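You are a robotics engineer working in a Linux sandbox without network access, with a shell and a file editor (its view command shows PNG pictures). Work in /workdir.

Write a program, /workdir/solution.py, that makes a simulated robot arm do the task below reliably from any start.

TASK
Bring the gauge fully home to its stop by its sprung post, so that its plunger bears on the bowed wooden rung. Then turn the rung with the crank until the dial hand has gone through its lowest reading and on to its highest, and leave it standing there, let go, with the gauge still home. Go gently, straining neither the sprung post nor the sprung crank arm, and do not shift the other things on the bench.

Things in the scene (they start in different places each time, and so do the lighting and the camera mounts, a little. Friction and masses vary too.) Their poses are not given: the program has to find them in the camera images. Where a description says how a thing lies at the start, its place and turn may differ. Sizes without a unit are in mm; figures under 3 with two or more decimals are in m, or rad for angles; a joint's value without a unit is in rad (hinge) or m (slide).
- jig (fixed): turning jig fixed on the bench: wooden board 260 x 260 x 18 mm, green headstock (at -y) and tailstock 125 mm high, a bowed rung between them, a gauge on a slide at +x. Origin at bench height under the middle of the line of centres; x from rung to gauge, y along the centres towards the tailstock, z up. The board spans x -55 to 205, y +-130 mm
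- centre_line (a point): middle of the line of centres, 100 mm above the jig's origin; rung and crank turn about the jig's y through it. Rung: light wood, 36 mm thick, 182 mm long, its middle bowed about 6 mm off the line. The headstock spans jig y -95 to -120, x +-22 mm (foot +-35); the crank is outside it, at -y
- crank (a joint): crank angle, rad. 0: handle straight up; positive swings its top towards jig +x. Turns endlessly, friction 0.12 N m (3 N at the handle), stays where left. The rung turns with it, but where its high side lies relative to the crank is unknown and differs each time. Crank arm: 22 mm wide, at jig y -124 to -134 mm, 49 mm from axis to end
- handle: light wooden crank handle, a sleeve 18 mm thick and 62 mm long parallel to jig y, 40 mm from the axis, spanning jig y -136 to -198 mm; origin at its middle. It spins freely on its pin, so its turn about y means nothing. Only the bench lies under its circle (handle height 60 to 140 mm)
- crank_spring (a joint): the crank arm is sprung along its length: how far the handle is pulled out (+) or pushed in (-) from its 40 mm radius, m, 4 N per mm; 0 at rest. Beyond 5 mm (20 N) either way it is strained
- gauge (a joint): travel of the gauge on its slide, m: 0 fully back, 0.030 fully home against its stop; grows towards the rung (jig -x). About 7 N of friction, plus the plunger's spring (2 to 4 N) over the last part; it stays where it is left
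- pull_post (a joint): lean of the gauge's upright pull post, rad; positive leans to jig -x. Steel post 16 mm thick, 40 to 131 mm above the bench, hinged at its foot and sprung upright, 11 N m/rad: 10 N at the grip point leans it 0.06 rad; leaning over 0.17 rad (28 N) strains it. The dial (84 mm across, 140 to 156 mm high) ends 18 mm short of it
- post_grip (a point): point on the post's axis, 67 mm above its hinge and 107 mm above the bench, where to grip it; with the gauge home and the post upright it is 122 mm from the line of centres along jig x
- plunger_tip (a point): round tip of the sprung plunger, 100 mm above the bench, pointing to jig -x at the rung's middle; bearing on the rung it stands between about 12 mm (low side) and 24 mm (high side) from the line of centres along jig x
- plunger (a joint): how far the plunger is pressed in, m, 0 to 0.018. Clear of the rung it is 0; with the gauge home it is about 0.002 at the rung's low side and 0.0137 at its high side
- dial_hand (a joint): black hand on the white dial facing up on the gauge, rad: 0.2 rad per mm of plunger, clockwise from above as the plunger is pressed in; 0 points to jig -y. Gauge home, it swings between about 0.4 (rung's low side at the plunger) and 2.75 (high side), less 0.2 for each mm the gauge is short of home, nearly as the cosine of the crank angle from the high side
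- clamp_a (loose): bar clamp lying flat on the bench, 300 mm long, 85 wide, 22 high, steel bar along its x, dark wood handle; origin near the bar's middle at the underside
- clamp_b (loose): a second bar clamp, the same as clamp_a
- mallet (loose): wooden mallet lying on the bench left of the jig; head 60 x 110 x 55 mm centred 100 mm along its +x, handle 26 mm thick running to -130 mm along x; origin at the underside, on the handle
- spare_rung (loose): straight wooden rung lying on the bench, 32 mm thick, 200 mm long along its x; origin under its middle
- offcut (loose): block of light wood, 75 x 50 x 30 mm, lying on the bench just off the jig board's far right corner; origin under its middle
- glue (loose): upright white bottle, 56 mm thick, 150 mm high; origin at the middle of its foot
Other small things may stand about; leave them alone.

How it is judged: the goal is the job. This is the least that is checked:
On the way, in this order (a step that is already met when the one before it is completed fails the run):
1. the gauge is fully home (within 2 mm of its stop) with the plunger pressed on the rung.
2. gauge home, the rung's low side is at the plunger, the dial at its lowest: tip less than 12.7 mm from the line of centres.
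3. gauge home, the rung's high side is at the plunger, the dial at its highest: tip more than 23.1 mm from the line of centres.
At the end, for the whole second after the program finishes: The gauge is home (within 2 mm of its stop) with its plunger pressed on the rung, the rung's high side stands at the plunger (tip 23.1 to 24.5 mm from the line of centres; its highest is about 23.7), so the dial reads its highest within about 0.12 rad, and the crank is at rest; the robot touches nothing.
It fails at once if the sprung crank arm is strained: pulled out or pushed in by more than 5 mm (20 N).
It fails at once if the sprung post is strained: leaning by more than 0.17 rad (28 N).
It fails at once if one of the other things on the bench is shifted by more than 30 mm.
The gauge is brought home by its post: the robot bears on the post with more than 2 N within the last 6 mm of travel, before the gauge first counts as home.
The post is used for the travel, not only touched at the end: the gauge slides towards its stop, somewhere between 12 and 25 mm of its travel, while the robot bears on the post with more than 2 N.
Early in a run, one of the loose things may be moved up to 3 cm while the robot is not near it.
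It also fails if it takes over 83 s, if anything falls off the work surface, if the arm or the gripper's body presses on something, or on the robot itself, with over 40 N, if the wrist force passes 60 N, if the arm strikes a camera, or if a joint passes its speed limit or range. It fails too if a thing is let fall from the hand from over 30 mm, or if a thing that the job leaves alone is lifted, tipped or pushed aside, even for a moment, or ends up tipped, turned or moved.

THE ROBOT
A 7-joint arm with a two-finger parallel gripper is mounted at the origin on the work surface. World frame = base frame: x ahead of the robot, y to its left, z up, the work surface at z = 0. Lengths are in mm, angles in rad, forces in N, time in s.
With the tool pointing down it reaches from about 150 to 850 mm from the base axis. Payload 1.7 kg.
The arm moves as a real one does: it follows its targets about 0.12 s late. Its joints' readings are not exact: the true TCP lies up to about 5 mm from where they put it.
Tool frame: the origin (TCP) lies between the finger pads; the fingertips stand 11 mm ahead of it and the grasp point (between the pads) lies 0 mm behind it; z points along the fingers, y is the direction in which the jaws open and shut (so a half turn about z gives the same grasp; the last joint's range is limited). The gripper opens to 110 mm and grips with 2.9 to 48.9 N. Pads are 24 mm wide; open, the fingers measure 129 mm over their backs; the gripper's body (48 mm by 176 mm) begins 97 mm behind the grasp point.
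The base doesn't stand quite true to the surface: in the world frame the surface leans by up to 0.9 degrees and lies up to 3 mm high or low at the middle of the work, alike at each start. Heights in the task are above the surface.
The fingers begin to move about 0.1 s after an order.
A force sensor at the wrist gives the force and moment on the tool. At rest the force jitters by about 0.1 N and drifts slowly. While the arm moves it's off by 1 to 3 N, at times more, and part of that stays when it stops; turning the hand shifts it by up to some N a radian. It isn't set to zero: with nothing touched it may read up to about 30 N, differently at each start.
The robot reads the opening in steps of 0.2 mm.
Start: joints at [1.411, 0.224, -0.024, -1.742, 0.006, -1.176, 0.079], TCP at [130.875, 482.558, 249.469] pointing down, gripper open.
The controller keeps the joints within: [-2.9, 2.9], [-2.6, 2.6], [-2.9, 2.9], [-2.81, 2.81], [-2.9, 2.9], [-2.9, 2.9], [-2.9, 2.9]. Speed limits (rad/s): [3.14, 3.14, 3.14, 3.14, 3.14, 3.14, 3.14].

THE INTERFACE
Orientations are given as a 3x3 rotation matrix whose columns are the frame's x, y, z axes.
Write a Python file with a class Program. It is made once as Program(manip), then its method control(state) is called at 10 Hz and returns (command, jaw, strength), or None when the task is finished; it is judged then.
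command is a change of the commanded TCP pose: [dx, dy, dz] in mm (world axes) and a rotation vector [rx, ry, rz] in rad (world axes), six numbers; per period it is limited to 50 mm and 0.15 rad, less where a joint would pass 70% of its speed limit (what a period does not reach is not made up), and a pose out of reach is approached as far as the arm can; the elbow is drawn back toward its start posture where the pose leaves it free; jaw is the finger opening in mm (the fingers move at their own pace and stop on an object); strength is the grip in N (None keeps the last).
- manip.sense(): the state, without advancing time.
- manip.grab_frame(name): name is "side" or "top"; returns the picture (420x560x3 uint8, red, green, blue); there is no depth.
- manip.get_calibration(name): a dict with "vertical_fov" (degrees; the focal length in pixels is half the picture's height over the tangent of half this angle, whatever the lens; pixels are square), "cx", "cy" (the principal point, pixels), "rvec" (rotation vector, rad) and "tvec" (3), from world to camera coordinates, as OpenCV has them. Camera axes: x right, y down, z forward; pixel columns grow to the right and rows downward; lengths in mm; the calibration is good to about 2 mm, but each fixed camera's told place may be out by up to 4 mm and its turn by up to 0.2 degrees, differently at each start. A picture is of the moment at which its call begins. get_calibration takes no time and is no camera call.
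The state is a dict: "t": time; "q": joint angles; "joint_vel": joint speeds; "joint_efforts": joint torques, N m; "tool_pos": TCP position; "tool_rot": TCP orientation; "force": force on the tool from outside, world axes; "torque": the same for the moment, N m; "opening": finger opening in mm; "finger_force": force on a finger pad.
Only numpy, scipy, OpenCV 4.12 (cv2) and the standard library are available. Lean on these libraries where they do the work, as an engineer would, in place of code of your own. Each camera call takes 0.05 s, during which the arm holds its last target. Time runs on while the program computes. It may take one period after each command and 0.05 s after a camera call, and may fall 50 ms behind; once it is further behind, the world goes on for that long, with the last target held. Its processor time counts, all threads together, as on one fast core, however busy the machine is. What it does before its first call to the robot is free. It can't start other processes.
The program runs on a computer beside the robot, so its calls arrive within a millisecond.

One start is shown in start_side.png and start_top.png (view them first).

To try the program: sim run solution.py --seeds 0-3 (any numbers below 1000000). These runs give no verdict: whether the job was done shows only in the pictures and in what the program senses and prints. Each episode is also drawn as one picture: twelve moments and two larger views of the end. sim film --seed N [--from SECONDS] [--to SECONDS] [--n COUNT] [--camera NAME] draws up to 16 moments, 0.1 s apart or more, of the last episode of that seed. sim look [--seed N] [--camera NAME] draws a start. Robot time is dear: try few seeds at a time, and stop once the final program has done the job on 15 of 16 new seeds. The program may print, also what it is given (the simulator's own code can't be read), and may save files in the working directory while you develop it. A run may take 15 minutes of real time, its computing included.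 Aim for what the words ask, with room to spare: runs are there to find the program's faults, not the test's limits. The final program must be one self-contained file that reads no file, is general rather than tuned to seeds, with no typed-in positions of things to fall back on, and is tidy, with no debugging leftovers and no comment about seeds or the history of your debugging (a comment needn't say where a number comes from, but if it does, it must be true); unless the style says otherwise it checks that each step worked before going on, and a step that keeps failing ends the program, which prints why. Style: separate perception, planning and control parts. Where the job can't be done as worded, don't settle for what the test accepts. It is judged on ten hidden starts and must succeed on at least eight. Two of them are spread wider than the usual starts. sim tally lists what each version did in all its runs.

View /workdir/start_side.png

View /workdir/start_top.png

```bash
cd /workdir; ls -la; sim --help; nproc; python3 -c "import numpy,scipy,cv2;print(numpy.__version__,scipy.__version__,cv2.__version__)"
```

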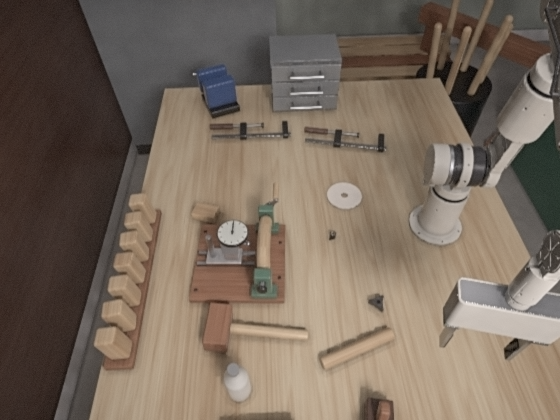

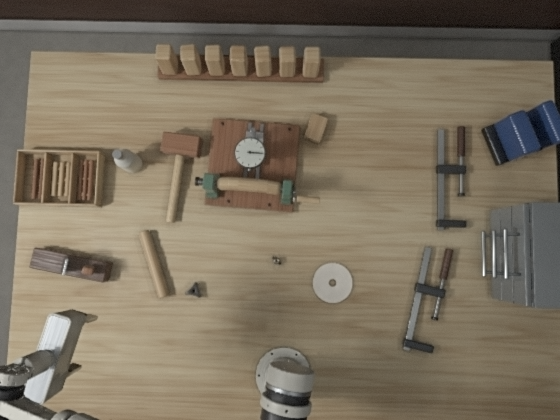

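```text
total 600
drwxr-xr-x  3 agent agent   4096 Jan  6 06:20 .
drwxr-xr-x 23 root  root    4096 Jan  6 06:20 ..
drwxr-xr-x  2 agent agent   4096 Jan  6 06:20 pics
-rw-r--r--  1 agent agent 306627 Jan  1  1970 start_side.png
-rw-r--r--  1 agent agent 293364 Jan  1  1970 start_top.png
usage: sim [-h] {run,look,film,tally} ...

positional arguments:
  {run,look,film,tally}

options:
  -h, --help            show this help message and exit
4
2.3.5 1.16.1 4.12.0
```

```bash
cd /workdir; sim run --help; sim look --help; sim film --help; ls pics; python3 -c "
import cv2
a=cv2.imread('start_top.png')[100:230,180:340];b=cv2.imread('start_side.png')[175:305,160:320]
cv2.imwrite('z.png',cv2.vconcat([cv2.resize(x,None,fx=6,fy=6,interpolation=cv2.INTER_CUBIC) for x in (a,b)]))"
```

View /workdir/z.png

```text
usage: sim run [-h] [--seeds SEEDS] [--film] program

positional arguments:
  program

options:
  -h, --help     show this help message and exit
  --seeds SEEDS
  --film
usage: sim look [-h] [--seed SEED] [--camera CAMERA]

options:
  -h, --help       show this help message and exit
  --seed SEED
  --camera CAMERA
usage: sim film [-h] [--seed SEED] [--from START] [--to STOP] [--n N]
                [--camera CAMERA]

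options:
  -h, --help       show this help message and exit
  --seed SEED
  --from START
  --to STOP
  --n N
  --camera CAMERA
```

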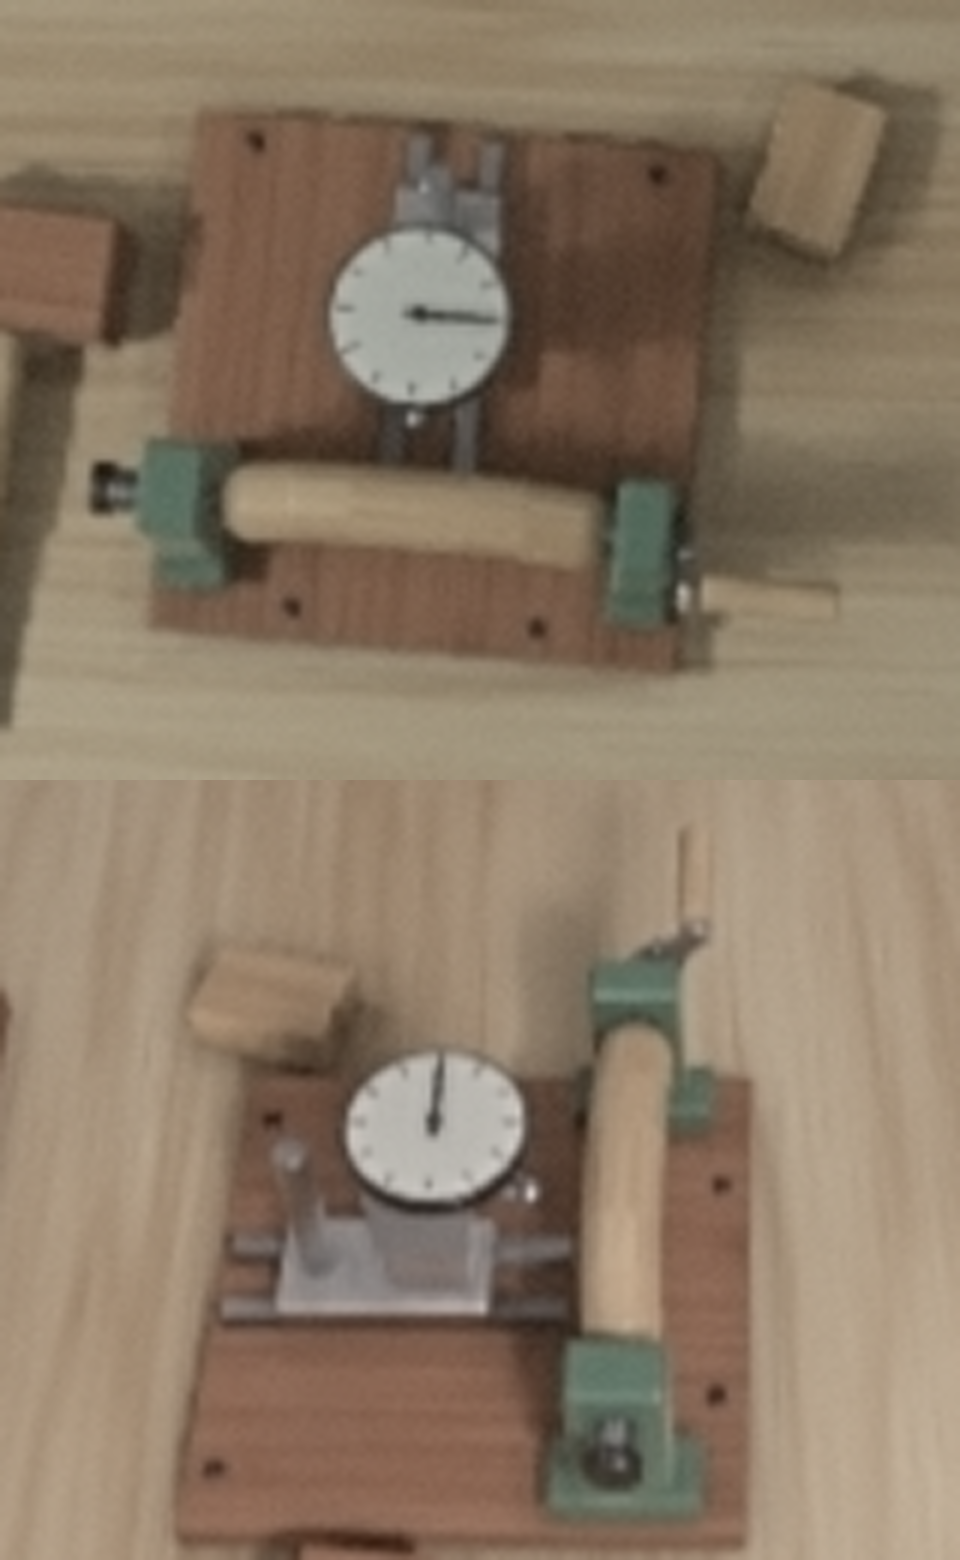

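```bash
cd /workdir; mkdir -p data; cat > cap.py <<'E'
import numpy as np, pickle, time, os
class Program:
    def __init__(s,m): s.m=m
    def control(s,st):
        d={'st':st}
        for c in ('top','side'):
            d[c]=[s.m.grab_frame(c) for _ in range(4)]; d[c+'_cal']=s.m.get_calibration(c)
        n=len(os.listdir('/workdir/data'))
        pickle.dump(d,open('/workdir/data/s%d_%d.pkl'%(time.time()*1000%1e9,os.getpid()),'wb'))
        print(st,d['top_cal'],d['side_cal'])
        return None
E
time sim run cap.py --seeds 0-1; ls data pics
```

```text
seed 0: ran (1.7 s)
  peaks (forces smoothed over 0.04 s; joint_speed as a share of its limit): {'wrist_N': 0.02, 'joint_speed': 0.0}
  printed:
    {'t': 0.0, 'q': array([ 1.41070505,  0.22426057, -0.02383674, -1.74298344,  0.00580826,
           -1.1757824 ,  0.07921032]), 'joint_vel': array([-0.00154908, -0.00069434, -0.00149108, -0.00033939,  0.00019159,
            0.00317372,  0.00089398]), 'joint_efforts': array([ -0.26603293, -18.24002712,  -0.84093844,  10.4743196 ,
            -0.4917467 ,   0.04284783,   0.0197556 ]), 'tool_pos': array([130.75695871, 482.27027203, 248.90591478]), 'tool_rot': array([[ 2.61700694e-01,  9.65149031e-01, -3.08550415e-04],
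           [ 9.65148113e-01, -2.61700871e-01, -1.33222137e-03],
           [-1.36654008e-03,  5.08464072e-05, -9.99999065e-01]]), 'force': array([  3.80507209,   7.33138397, -12.28121824]), 'torque': array([ 0.18567385, -0.23384203, -0.08404998]), 'finger_force': 0.0, 'opening': 110.376} {'vertical_fov': 47.49229992327618, 'cx': 273.68522963426744, 'cy': 203.25609388871794, 'rvec': array([ 2.17983789, -2.19202756,  0.09247954]), 'tvec': array([  13.73677701,  482.168869  , 1344.62547052])} {'vertical_fov': 54.650898442862584, 'cx': 284.58813350165104, 'cy': 216.02420250298405, 'rvec': array([ 0.0172473 ,  2.91797588, -1.07555489]), 'tvec': array([ 473.22598144,   65.07103835, 1251.93260174])}
seed 1: ran (1.7 s)
  peaks (forces smoothed over 0.04 s; joint_speed as a share of its limit): {'wrist_N': 0.02, 'joint_speed': 0.0}
  printed:
    {'t': 0.0, 'q': array([ 1.41071178,  0.22426673, -0.02384613, -1.74299014,  0.00581016,
           -1.17576459,  0.07919702]), 'joint_vel': array([-1.30592214e-03, -7.68048868e-05,  1.68138644e-03,  1.09911605e-03,
            4.00322305e-04,  1.91153523e-03,  1.37037077e-03]), 'joint_efforts': array([ -0.26315374, -18.21860321,  -0.83063918,  10.49982237,
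            -0.47266255,   0.05107611,   0.01942016]), 'tool_pos': array([130.75794368, 482.27171687, 248.90039816]), 'tool_rot': array([[ 2.61690936e-01,  9.65151677e-01, -3.07137341e-04],
           [ 9.65150766e-01, -2.61691111e-01, -1.32740855e-03],
           [-1.36152570e-03,  5.09369448e-05, -9.99999072e-01]]), 'force': array([ 1.0967472 , -6.97636327, -3.16653126]), 'torque': array([-0.0770071 ,  0.01394216, -0.07454222]), 'finger_force': 0.0, 'opening': 110.376} {'vertical_fov': 47.49229992327618, 'cx': 273.68522963426744, 'cy': 203.25609388871794, 'rvec': array([ 2.15825686, -2.20184272,  0.0983639 ]), 'tvec': array([  33.48593682,  480.23206565, 1364.49968688])} {'vertical_fov': 54.650898442862584, 'cx': 284.58813350165104, 'cy': 216.02420250298405, 'rvec': array([ 0.08619727,  2.9328338 , -1.07079481]), 'tvec': array([ 471.08032746,   32.62366883, 1273.70194261])}
2 run
data:
s216499753_917.pkl
s216500055_918.pkl

pics:

real	0m13.450s
user	0m0.068s
sys	0m0.041s
```

```bash
cd /workdir; sed -i 's/print(st.*/pass/' cap.py; sim run cap.py --seeds 2-15 | grep -c ran; cat > m.py <<'E'
import pickle,glob,cv2,numpy as np
fs=sorted(glob.glob('data/s*.pkl'))
D=[pickle.load(open(f,'rb')) for f in fs]
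for c in ('top','side'):
    ims=[d[c][0][...,::-1] for d in D]
    cv2.imwrite(c+'.png',cv2.vconcat([cv2.hconcat(ims[i*4:i*4+4]) for i in range(4)]))
    for d in D:
        k=d[c+'_cal'];R=cv2.Rodrigues(k['rvec'])[0];print(c,(-R.T@k['tvec']).round(),k['vertical_fov'],np.std(d[c][0].astype(float)-d[c][1])/1.414)
E
python3 m.py
```

View /workdir/top.png

View /workdir/side.png

```text
14
top [ 378.   22. 1378.] 47.49229992327618 1.5450111536208453
top [ 363.   32. 1400.] 47.49229992327618 1.5854116918491314
top [ 373.   50. 1403.] 47.49229992327618 1.7017263449658877
top [ 364.   19. 1405.] 47.49229992327618 1.5989432322925226
top [ 386.   33. 1404.] 47.49229992327618 1.5550188657108466
top [ 372.   44. 1391.] 47.49229992327618 1.6649584991965845
top [ 400.   18. 1392.] 47.49229992327618 1.7062094156521255
top [ 371.   31. 1404.] 47.49229992327618 1.6189121917857985
top [ 394.   42. 1394.] 47.49229992327618 1.835633132976008
top [ 360.   23. 1384.] 47.49229992327618 1.5594423069137449
top [ 370.   24. 1410.] 47.49229992327618 1.5218182752967606
top [ 399.   24. 1410.] 47.49229992327618 1.6969358512908486
top [ 396.   29. 1405.] 47.49229992327618 1.6448040655685237
top [ 382.   39. 1393.] 47.49229992327618 1.5668107429081797
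top [ 393.   30. 1396.] 47.49229992327618 1.6785929603473342
top [ 368.   37. 1404.] 47.49229992327618 1.509378029308291
side [515. 752. 982.] 54.650898442862584 1.6324524874282789
side [515. 767. 996.] 54.650898442862584 1.7063509113479374
side [ 511.  770. 1017.] 54.650898442862584 1.5720030013889148
side [ 531.  741. 1010.] 54.650898442862584 1.694633175256748
side [495. 774. 982.] 54.650898442862584 1.712130602109217
side [ 499.  764. 1001.] 54.650898442862584 1.7251909647824464
side [516. 751. 994.] 54.650898442862584 1.7511877153544497
side [ 529.  768. 1005.] 54.650898442862584 1.6394102679171552
side [ 531.  755. 1019.] 54.650898442862584 1.7510163846738187
side [ 497.  747. 1001.] 54.650898442862584 1.6049687079775696
side [ 522.  751. 1022.] 54.650898442862584 1.826090474931601
side [ 533.  770. 1019.] 54.650898442862584 1.7838506002004886
side [ 502.  759. 1011.] 54.650898442862584 1.8084526168221735
side [ 499.  770. 1013.] 54.650898442862584 1.7182029774212446
side [ 507.  749. 1000.] 54.650898442862584 1.699817328131265
side [ 510.  763. 1012.] 54.650898442862584 1.7818336968183177
```

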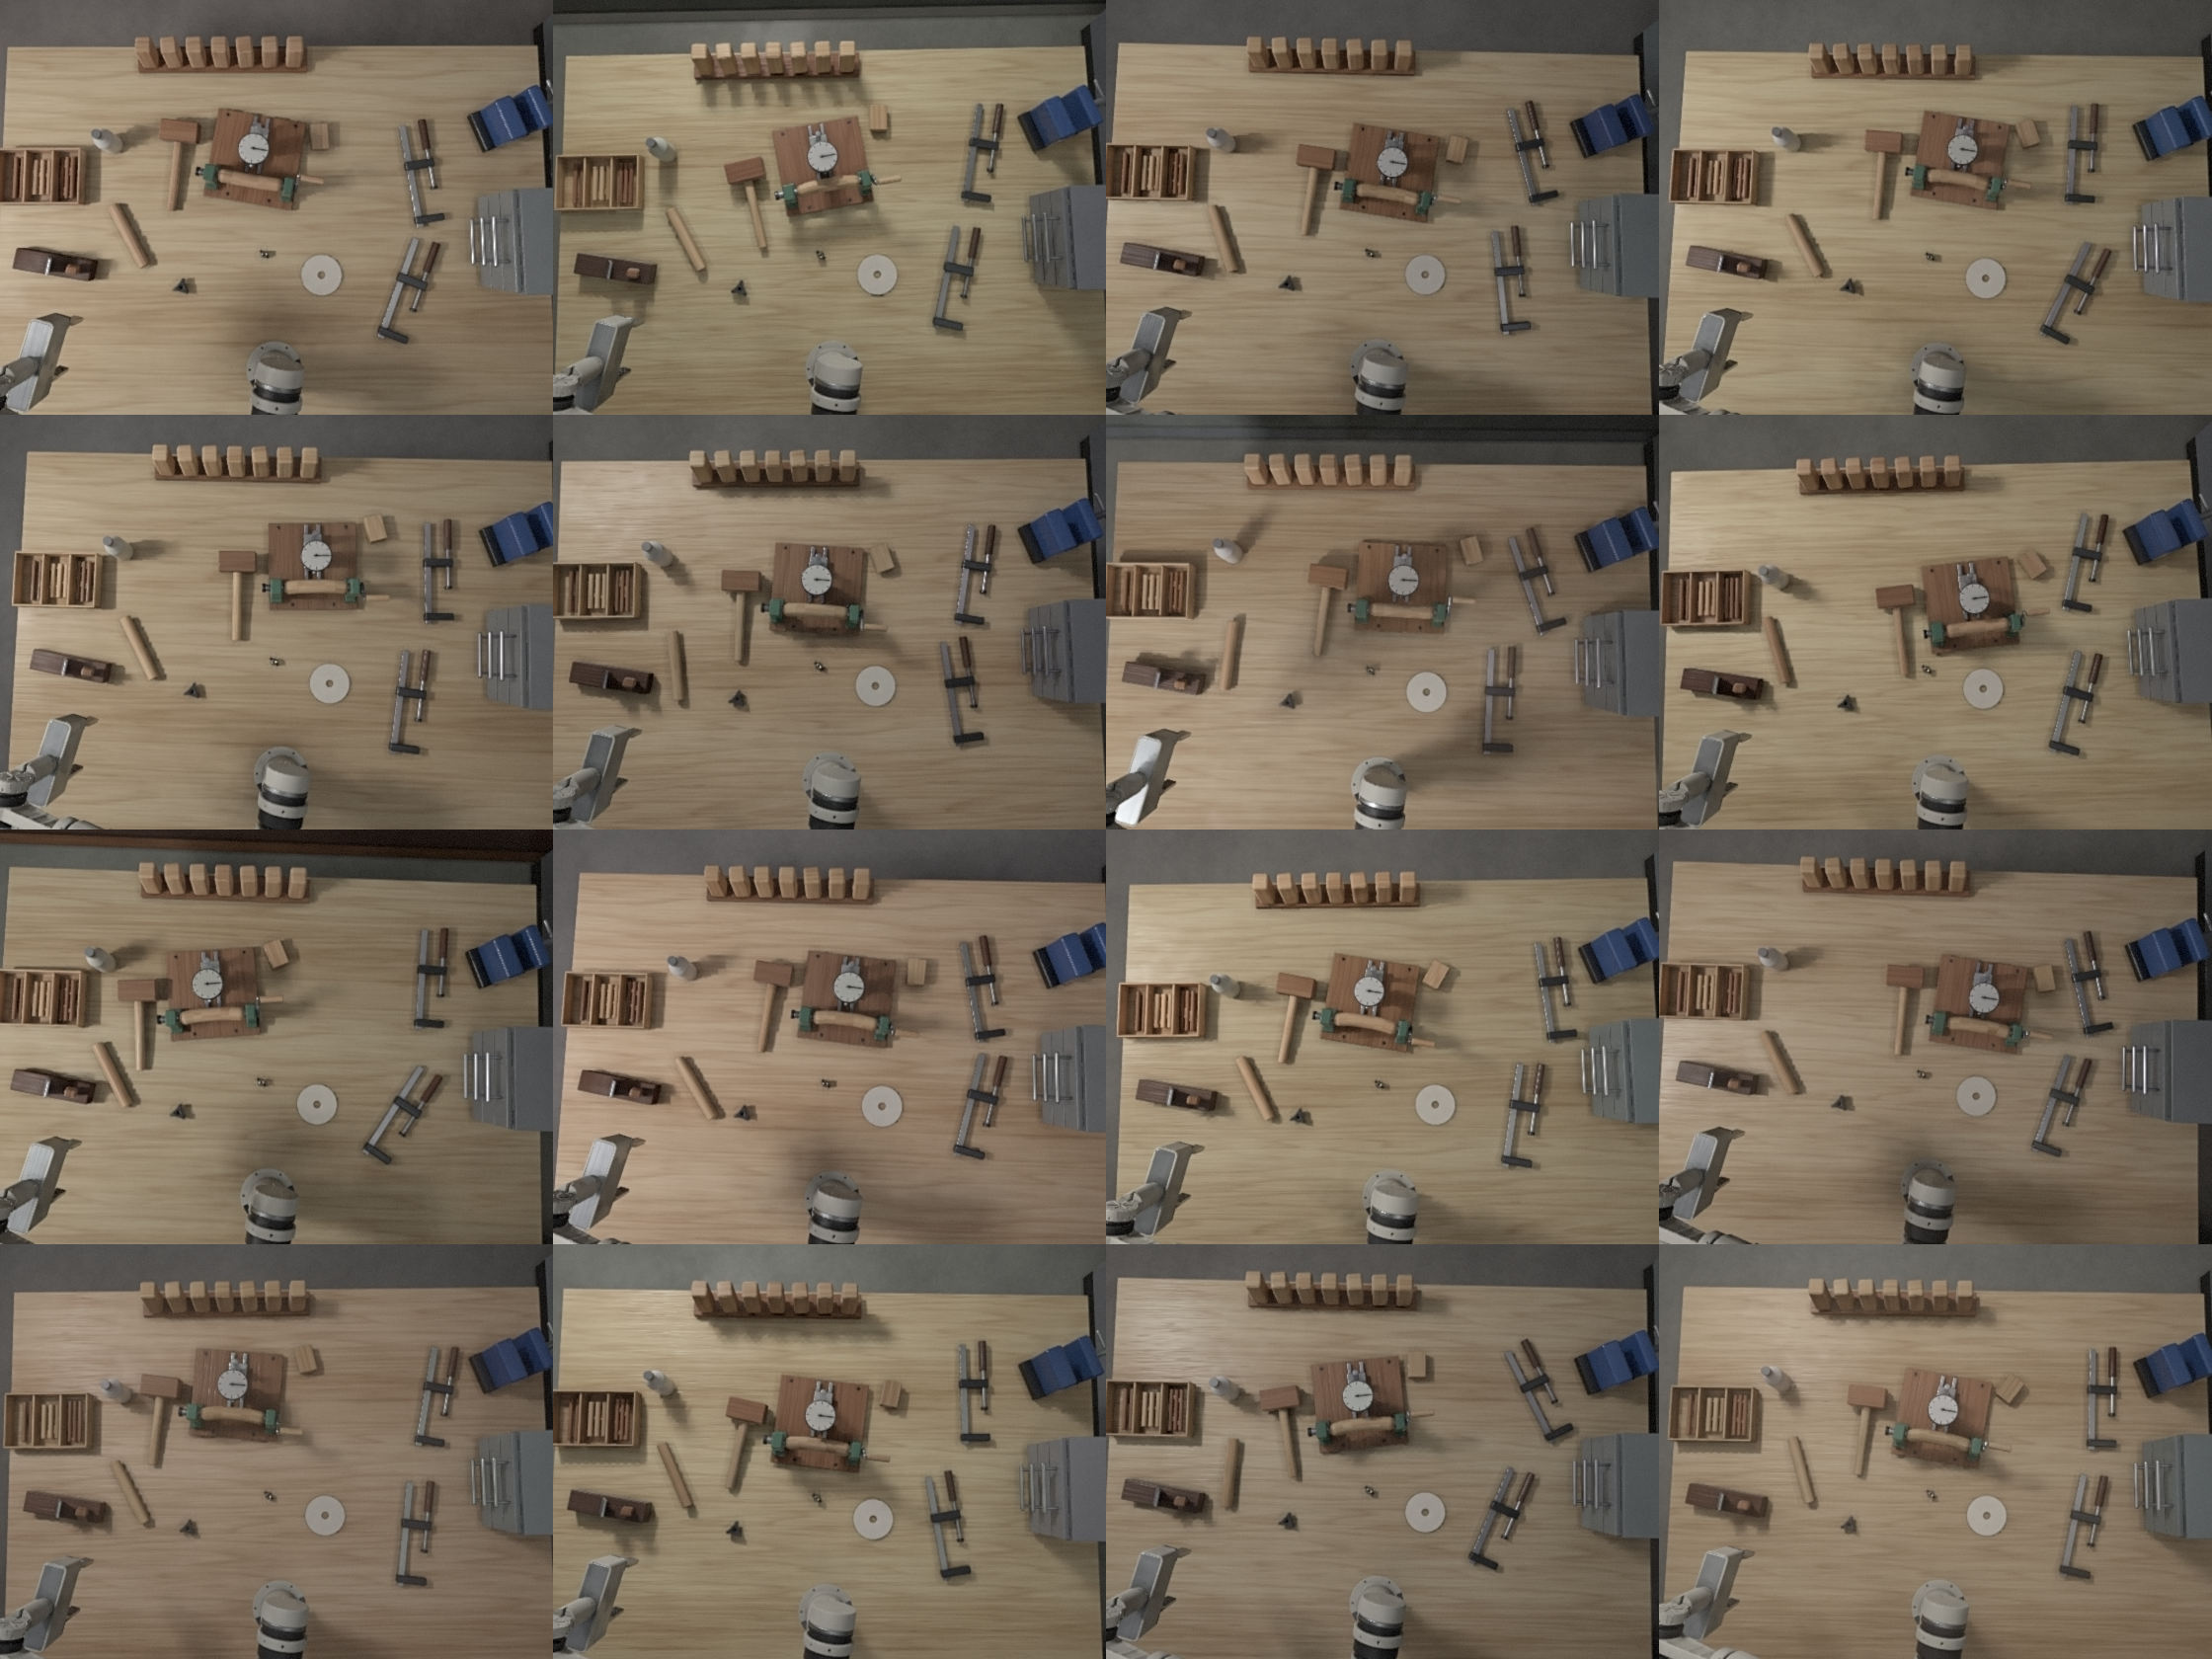

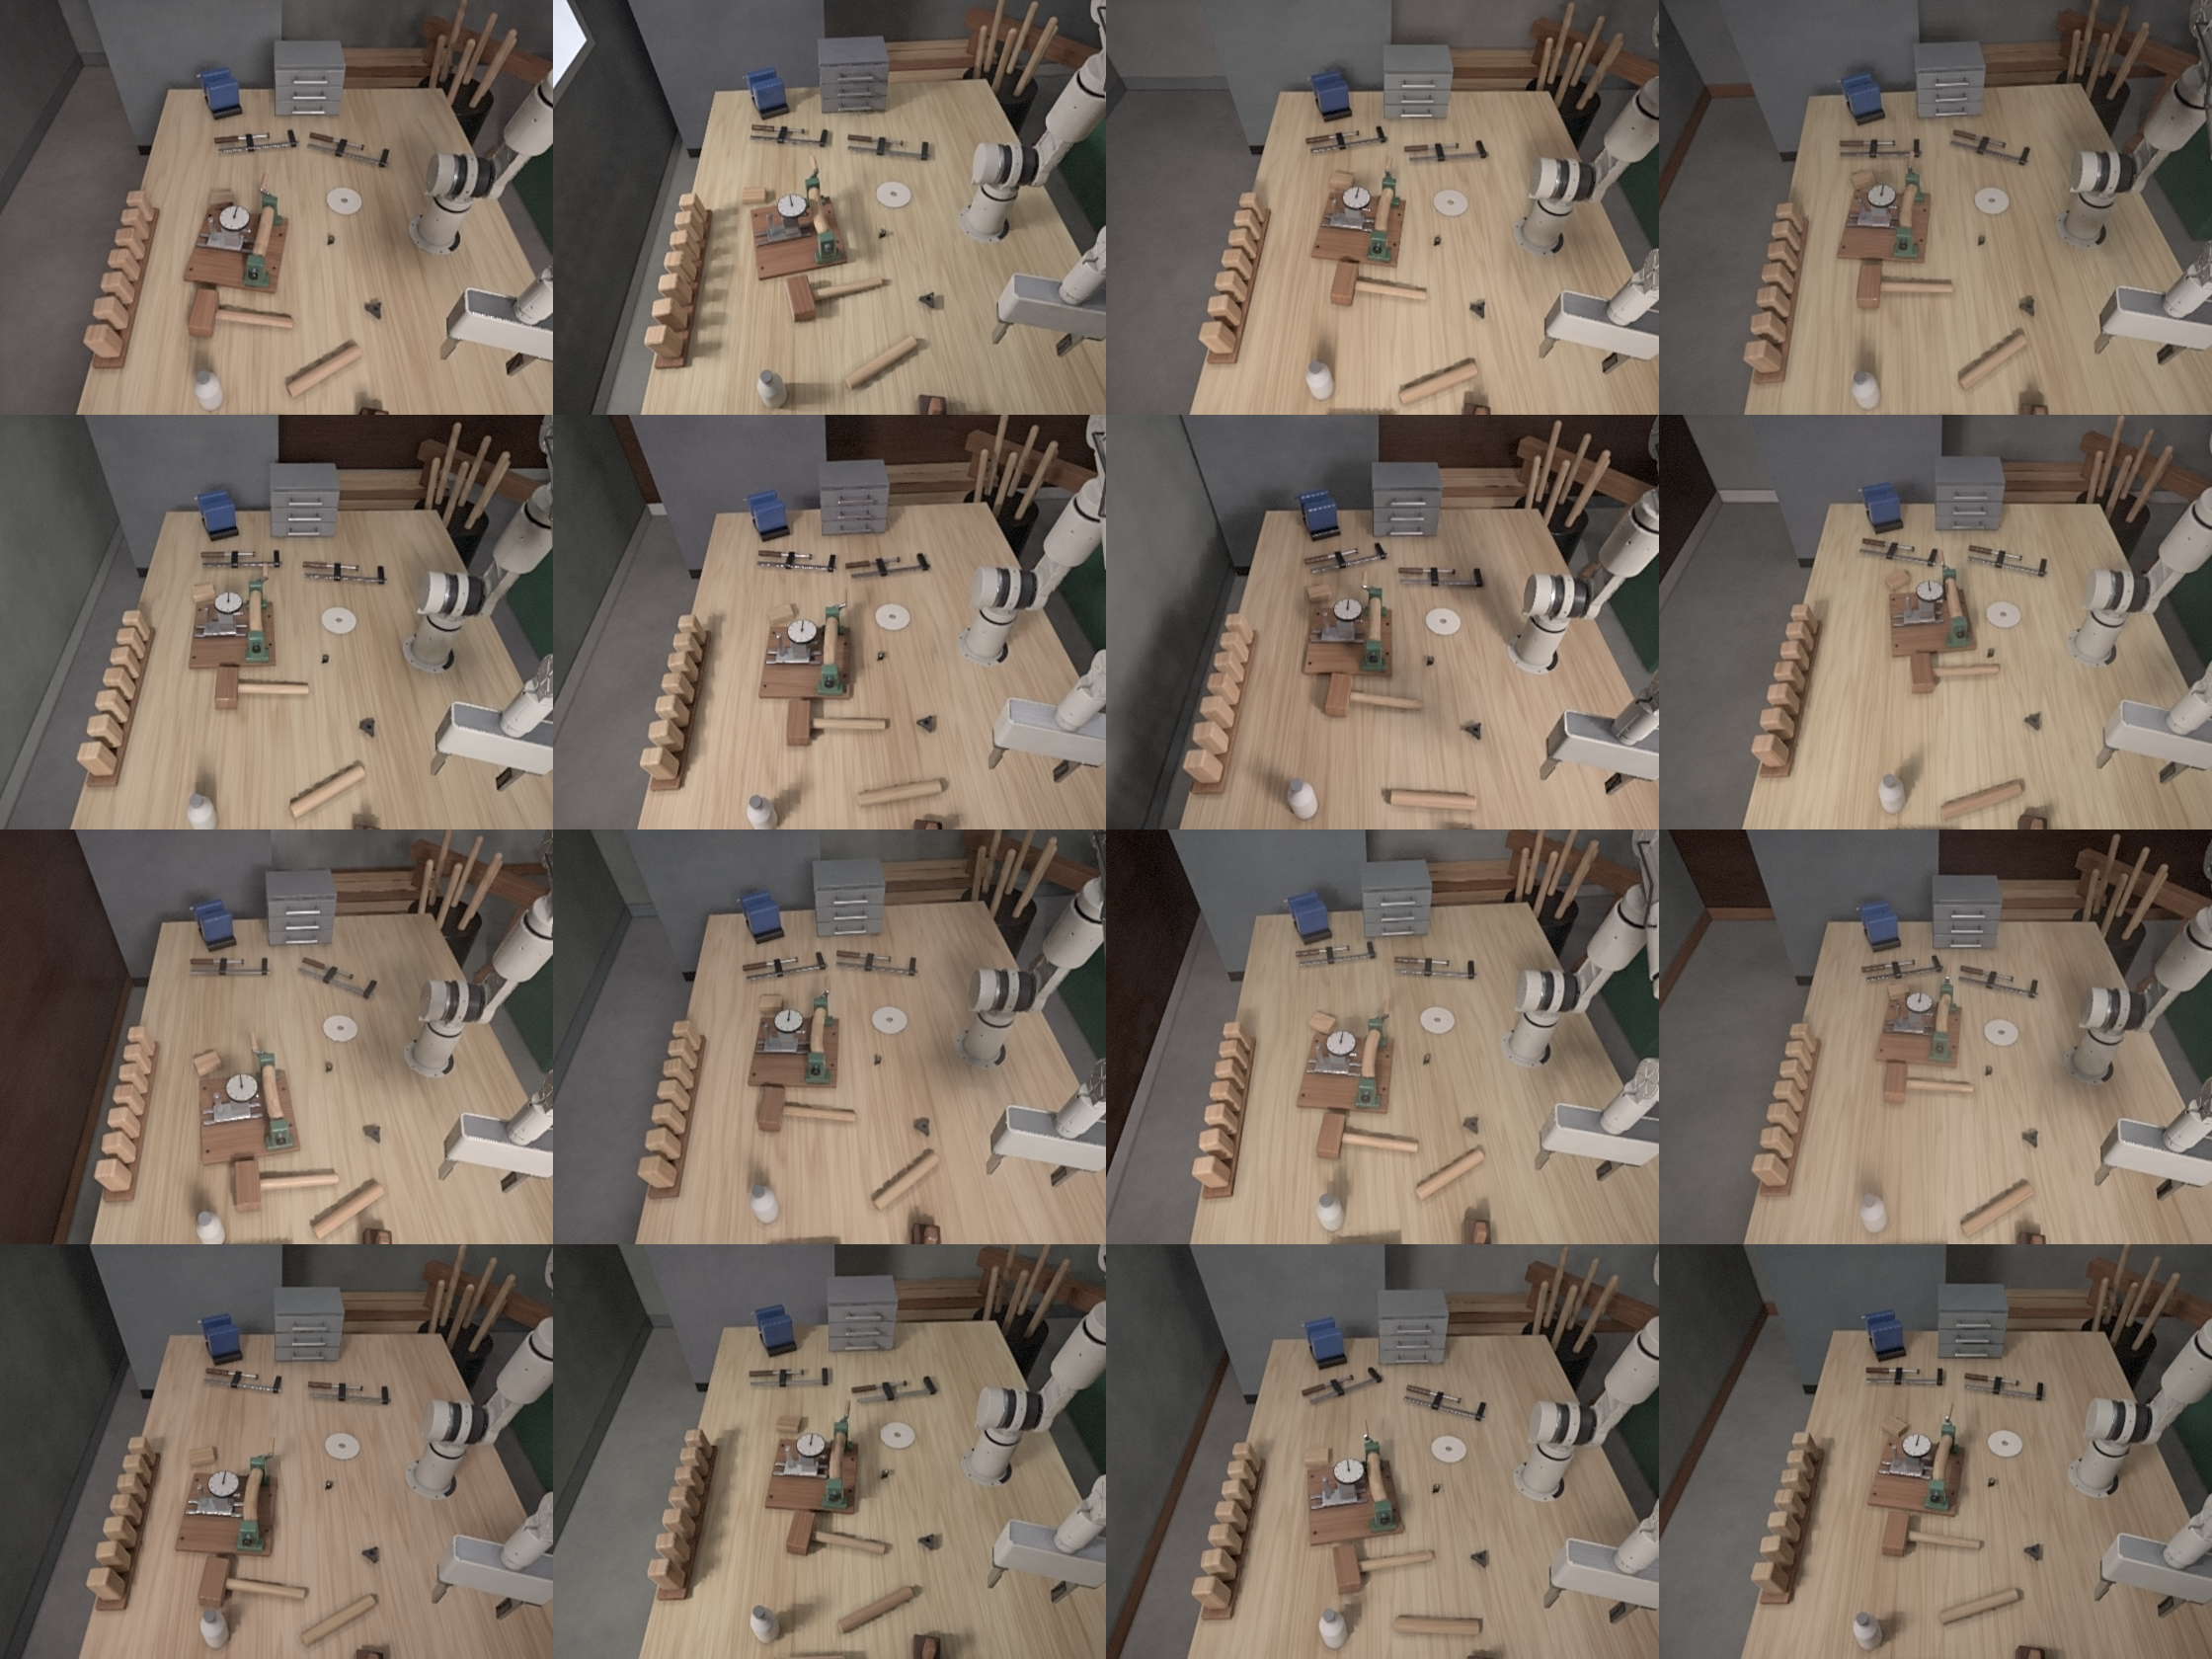

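```bash
cd /workdir; cat > m2.py <<'E'
import pickle,glob,cv2,numpy as np
fs=sorted(glob.glob('data/s*.pkl'))
D=[pickle.load(open(f,'rb')) for f in fs]
for c in ('top','side'):
    ims=[]
    for d in D:
        im=np.mean(d[c],0).astype(np.uint8)
        f=im.astype(int); g=(f[...,1]-f[...,0]>8)&(f[...,1]-f[...,2]>3)&(f[...,1]>50)
        g[:,:150]=0;g[:,400:]=0;g[:130]=0;g[330:]=0
        y,x=np.nonzero(g); 
        if c=='top': cx,cy=x.mean()+15,y.mean()-20
        else: cx,cy=x.mean()-15,y.min()+35
        ims.append(cv2.resize(cv2.getRectSubPix(im,(140,140 if c=='side' else 115),(int(cx)+.5,int(cy)+(.5 if c=='side' else 0))),None,fx=3.6,fy=3.6,interpolation=cv2.INTER_CUBIC)[...,::-1])
    cv2.imwrite(c+'.png',cv2.vconcat([cv2.hconcat(ims[i*4:i*4+4]) for i in range(4)]))
E
python3 m2.py
```

View /workdir/top.png

View /workdir/side.png

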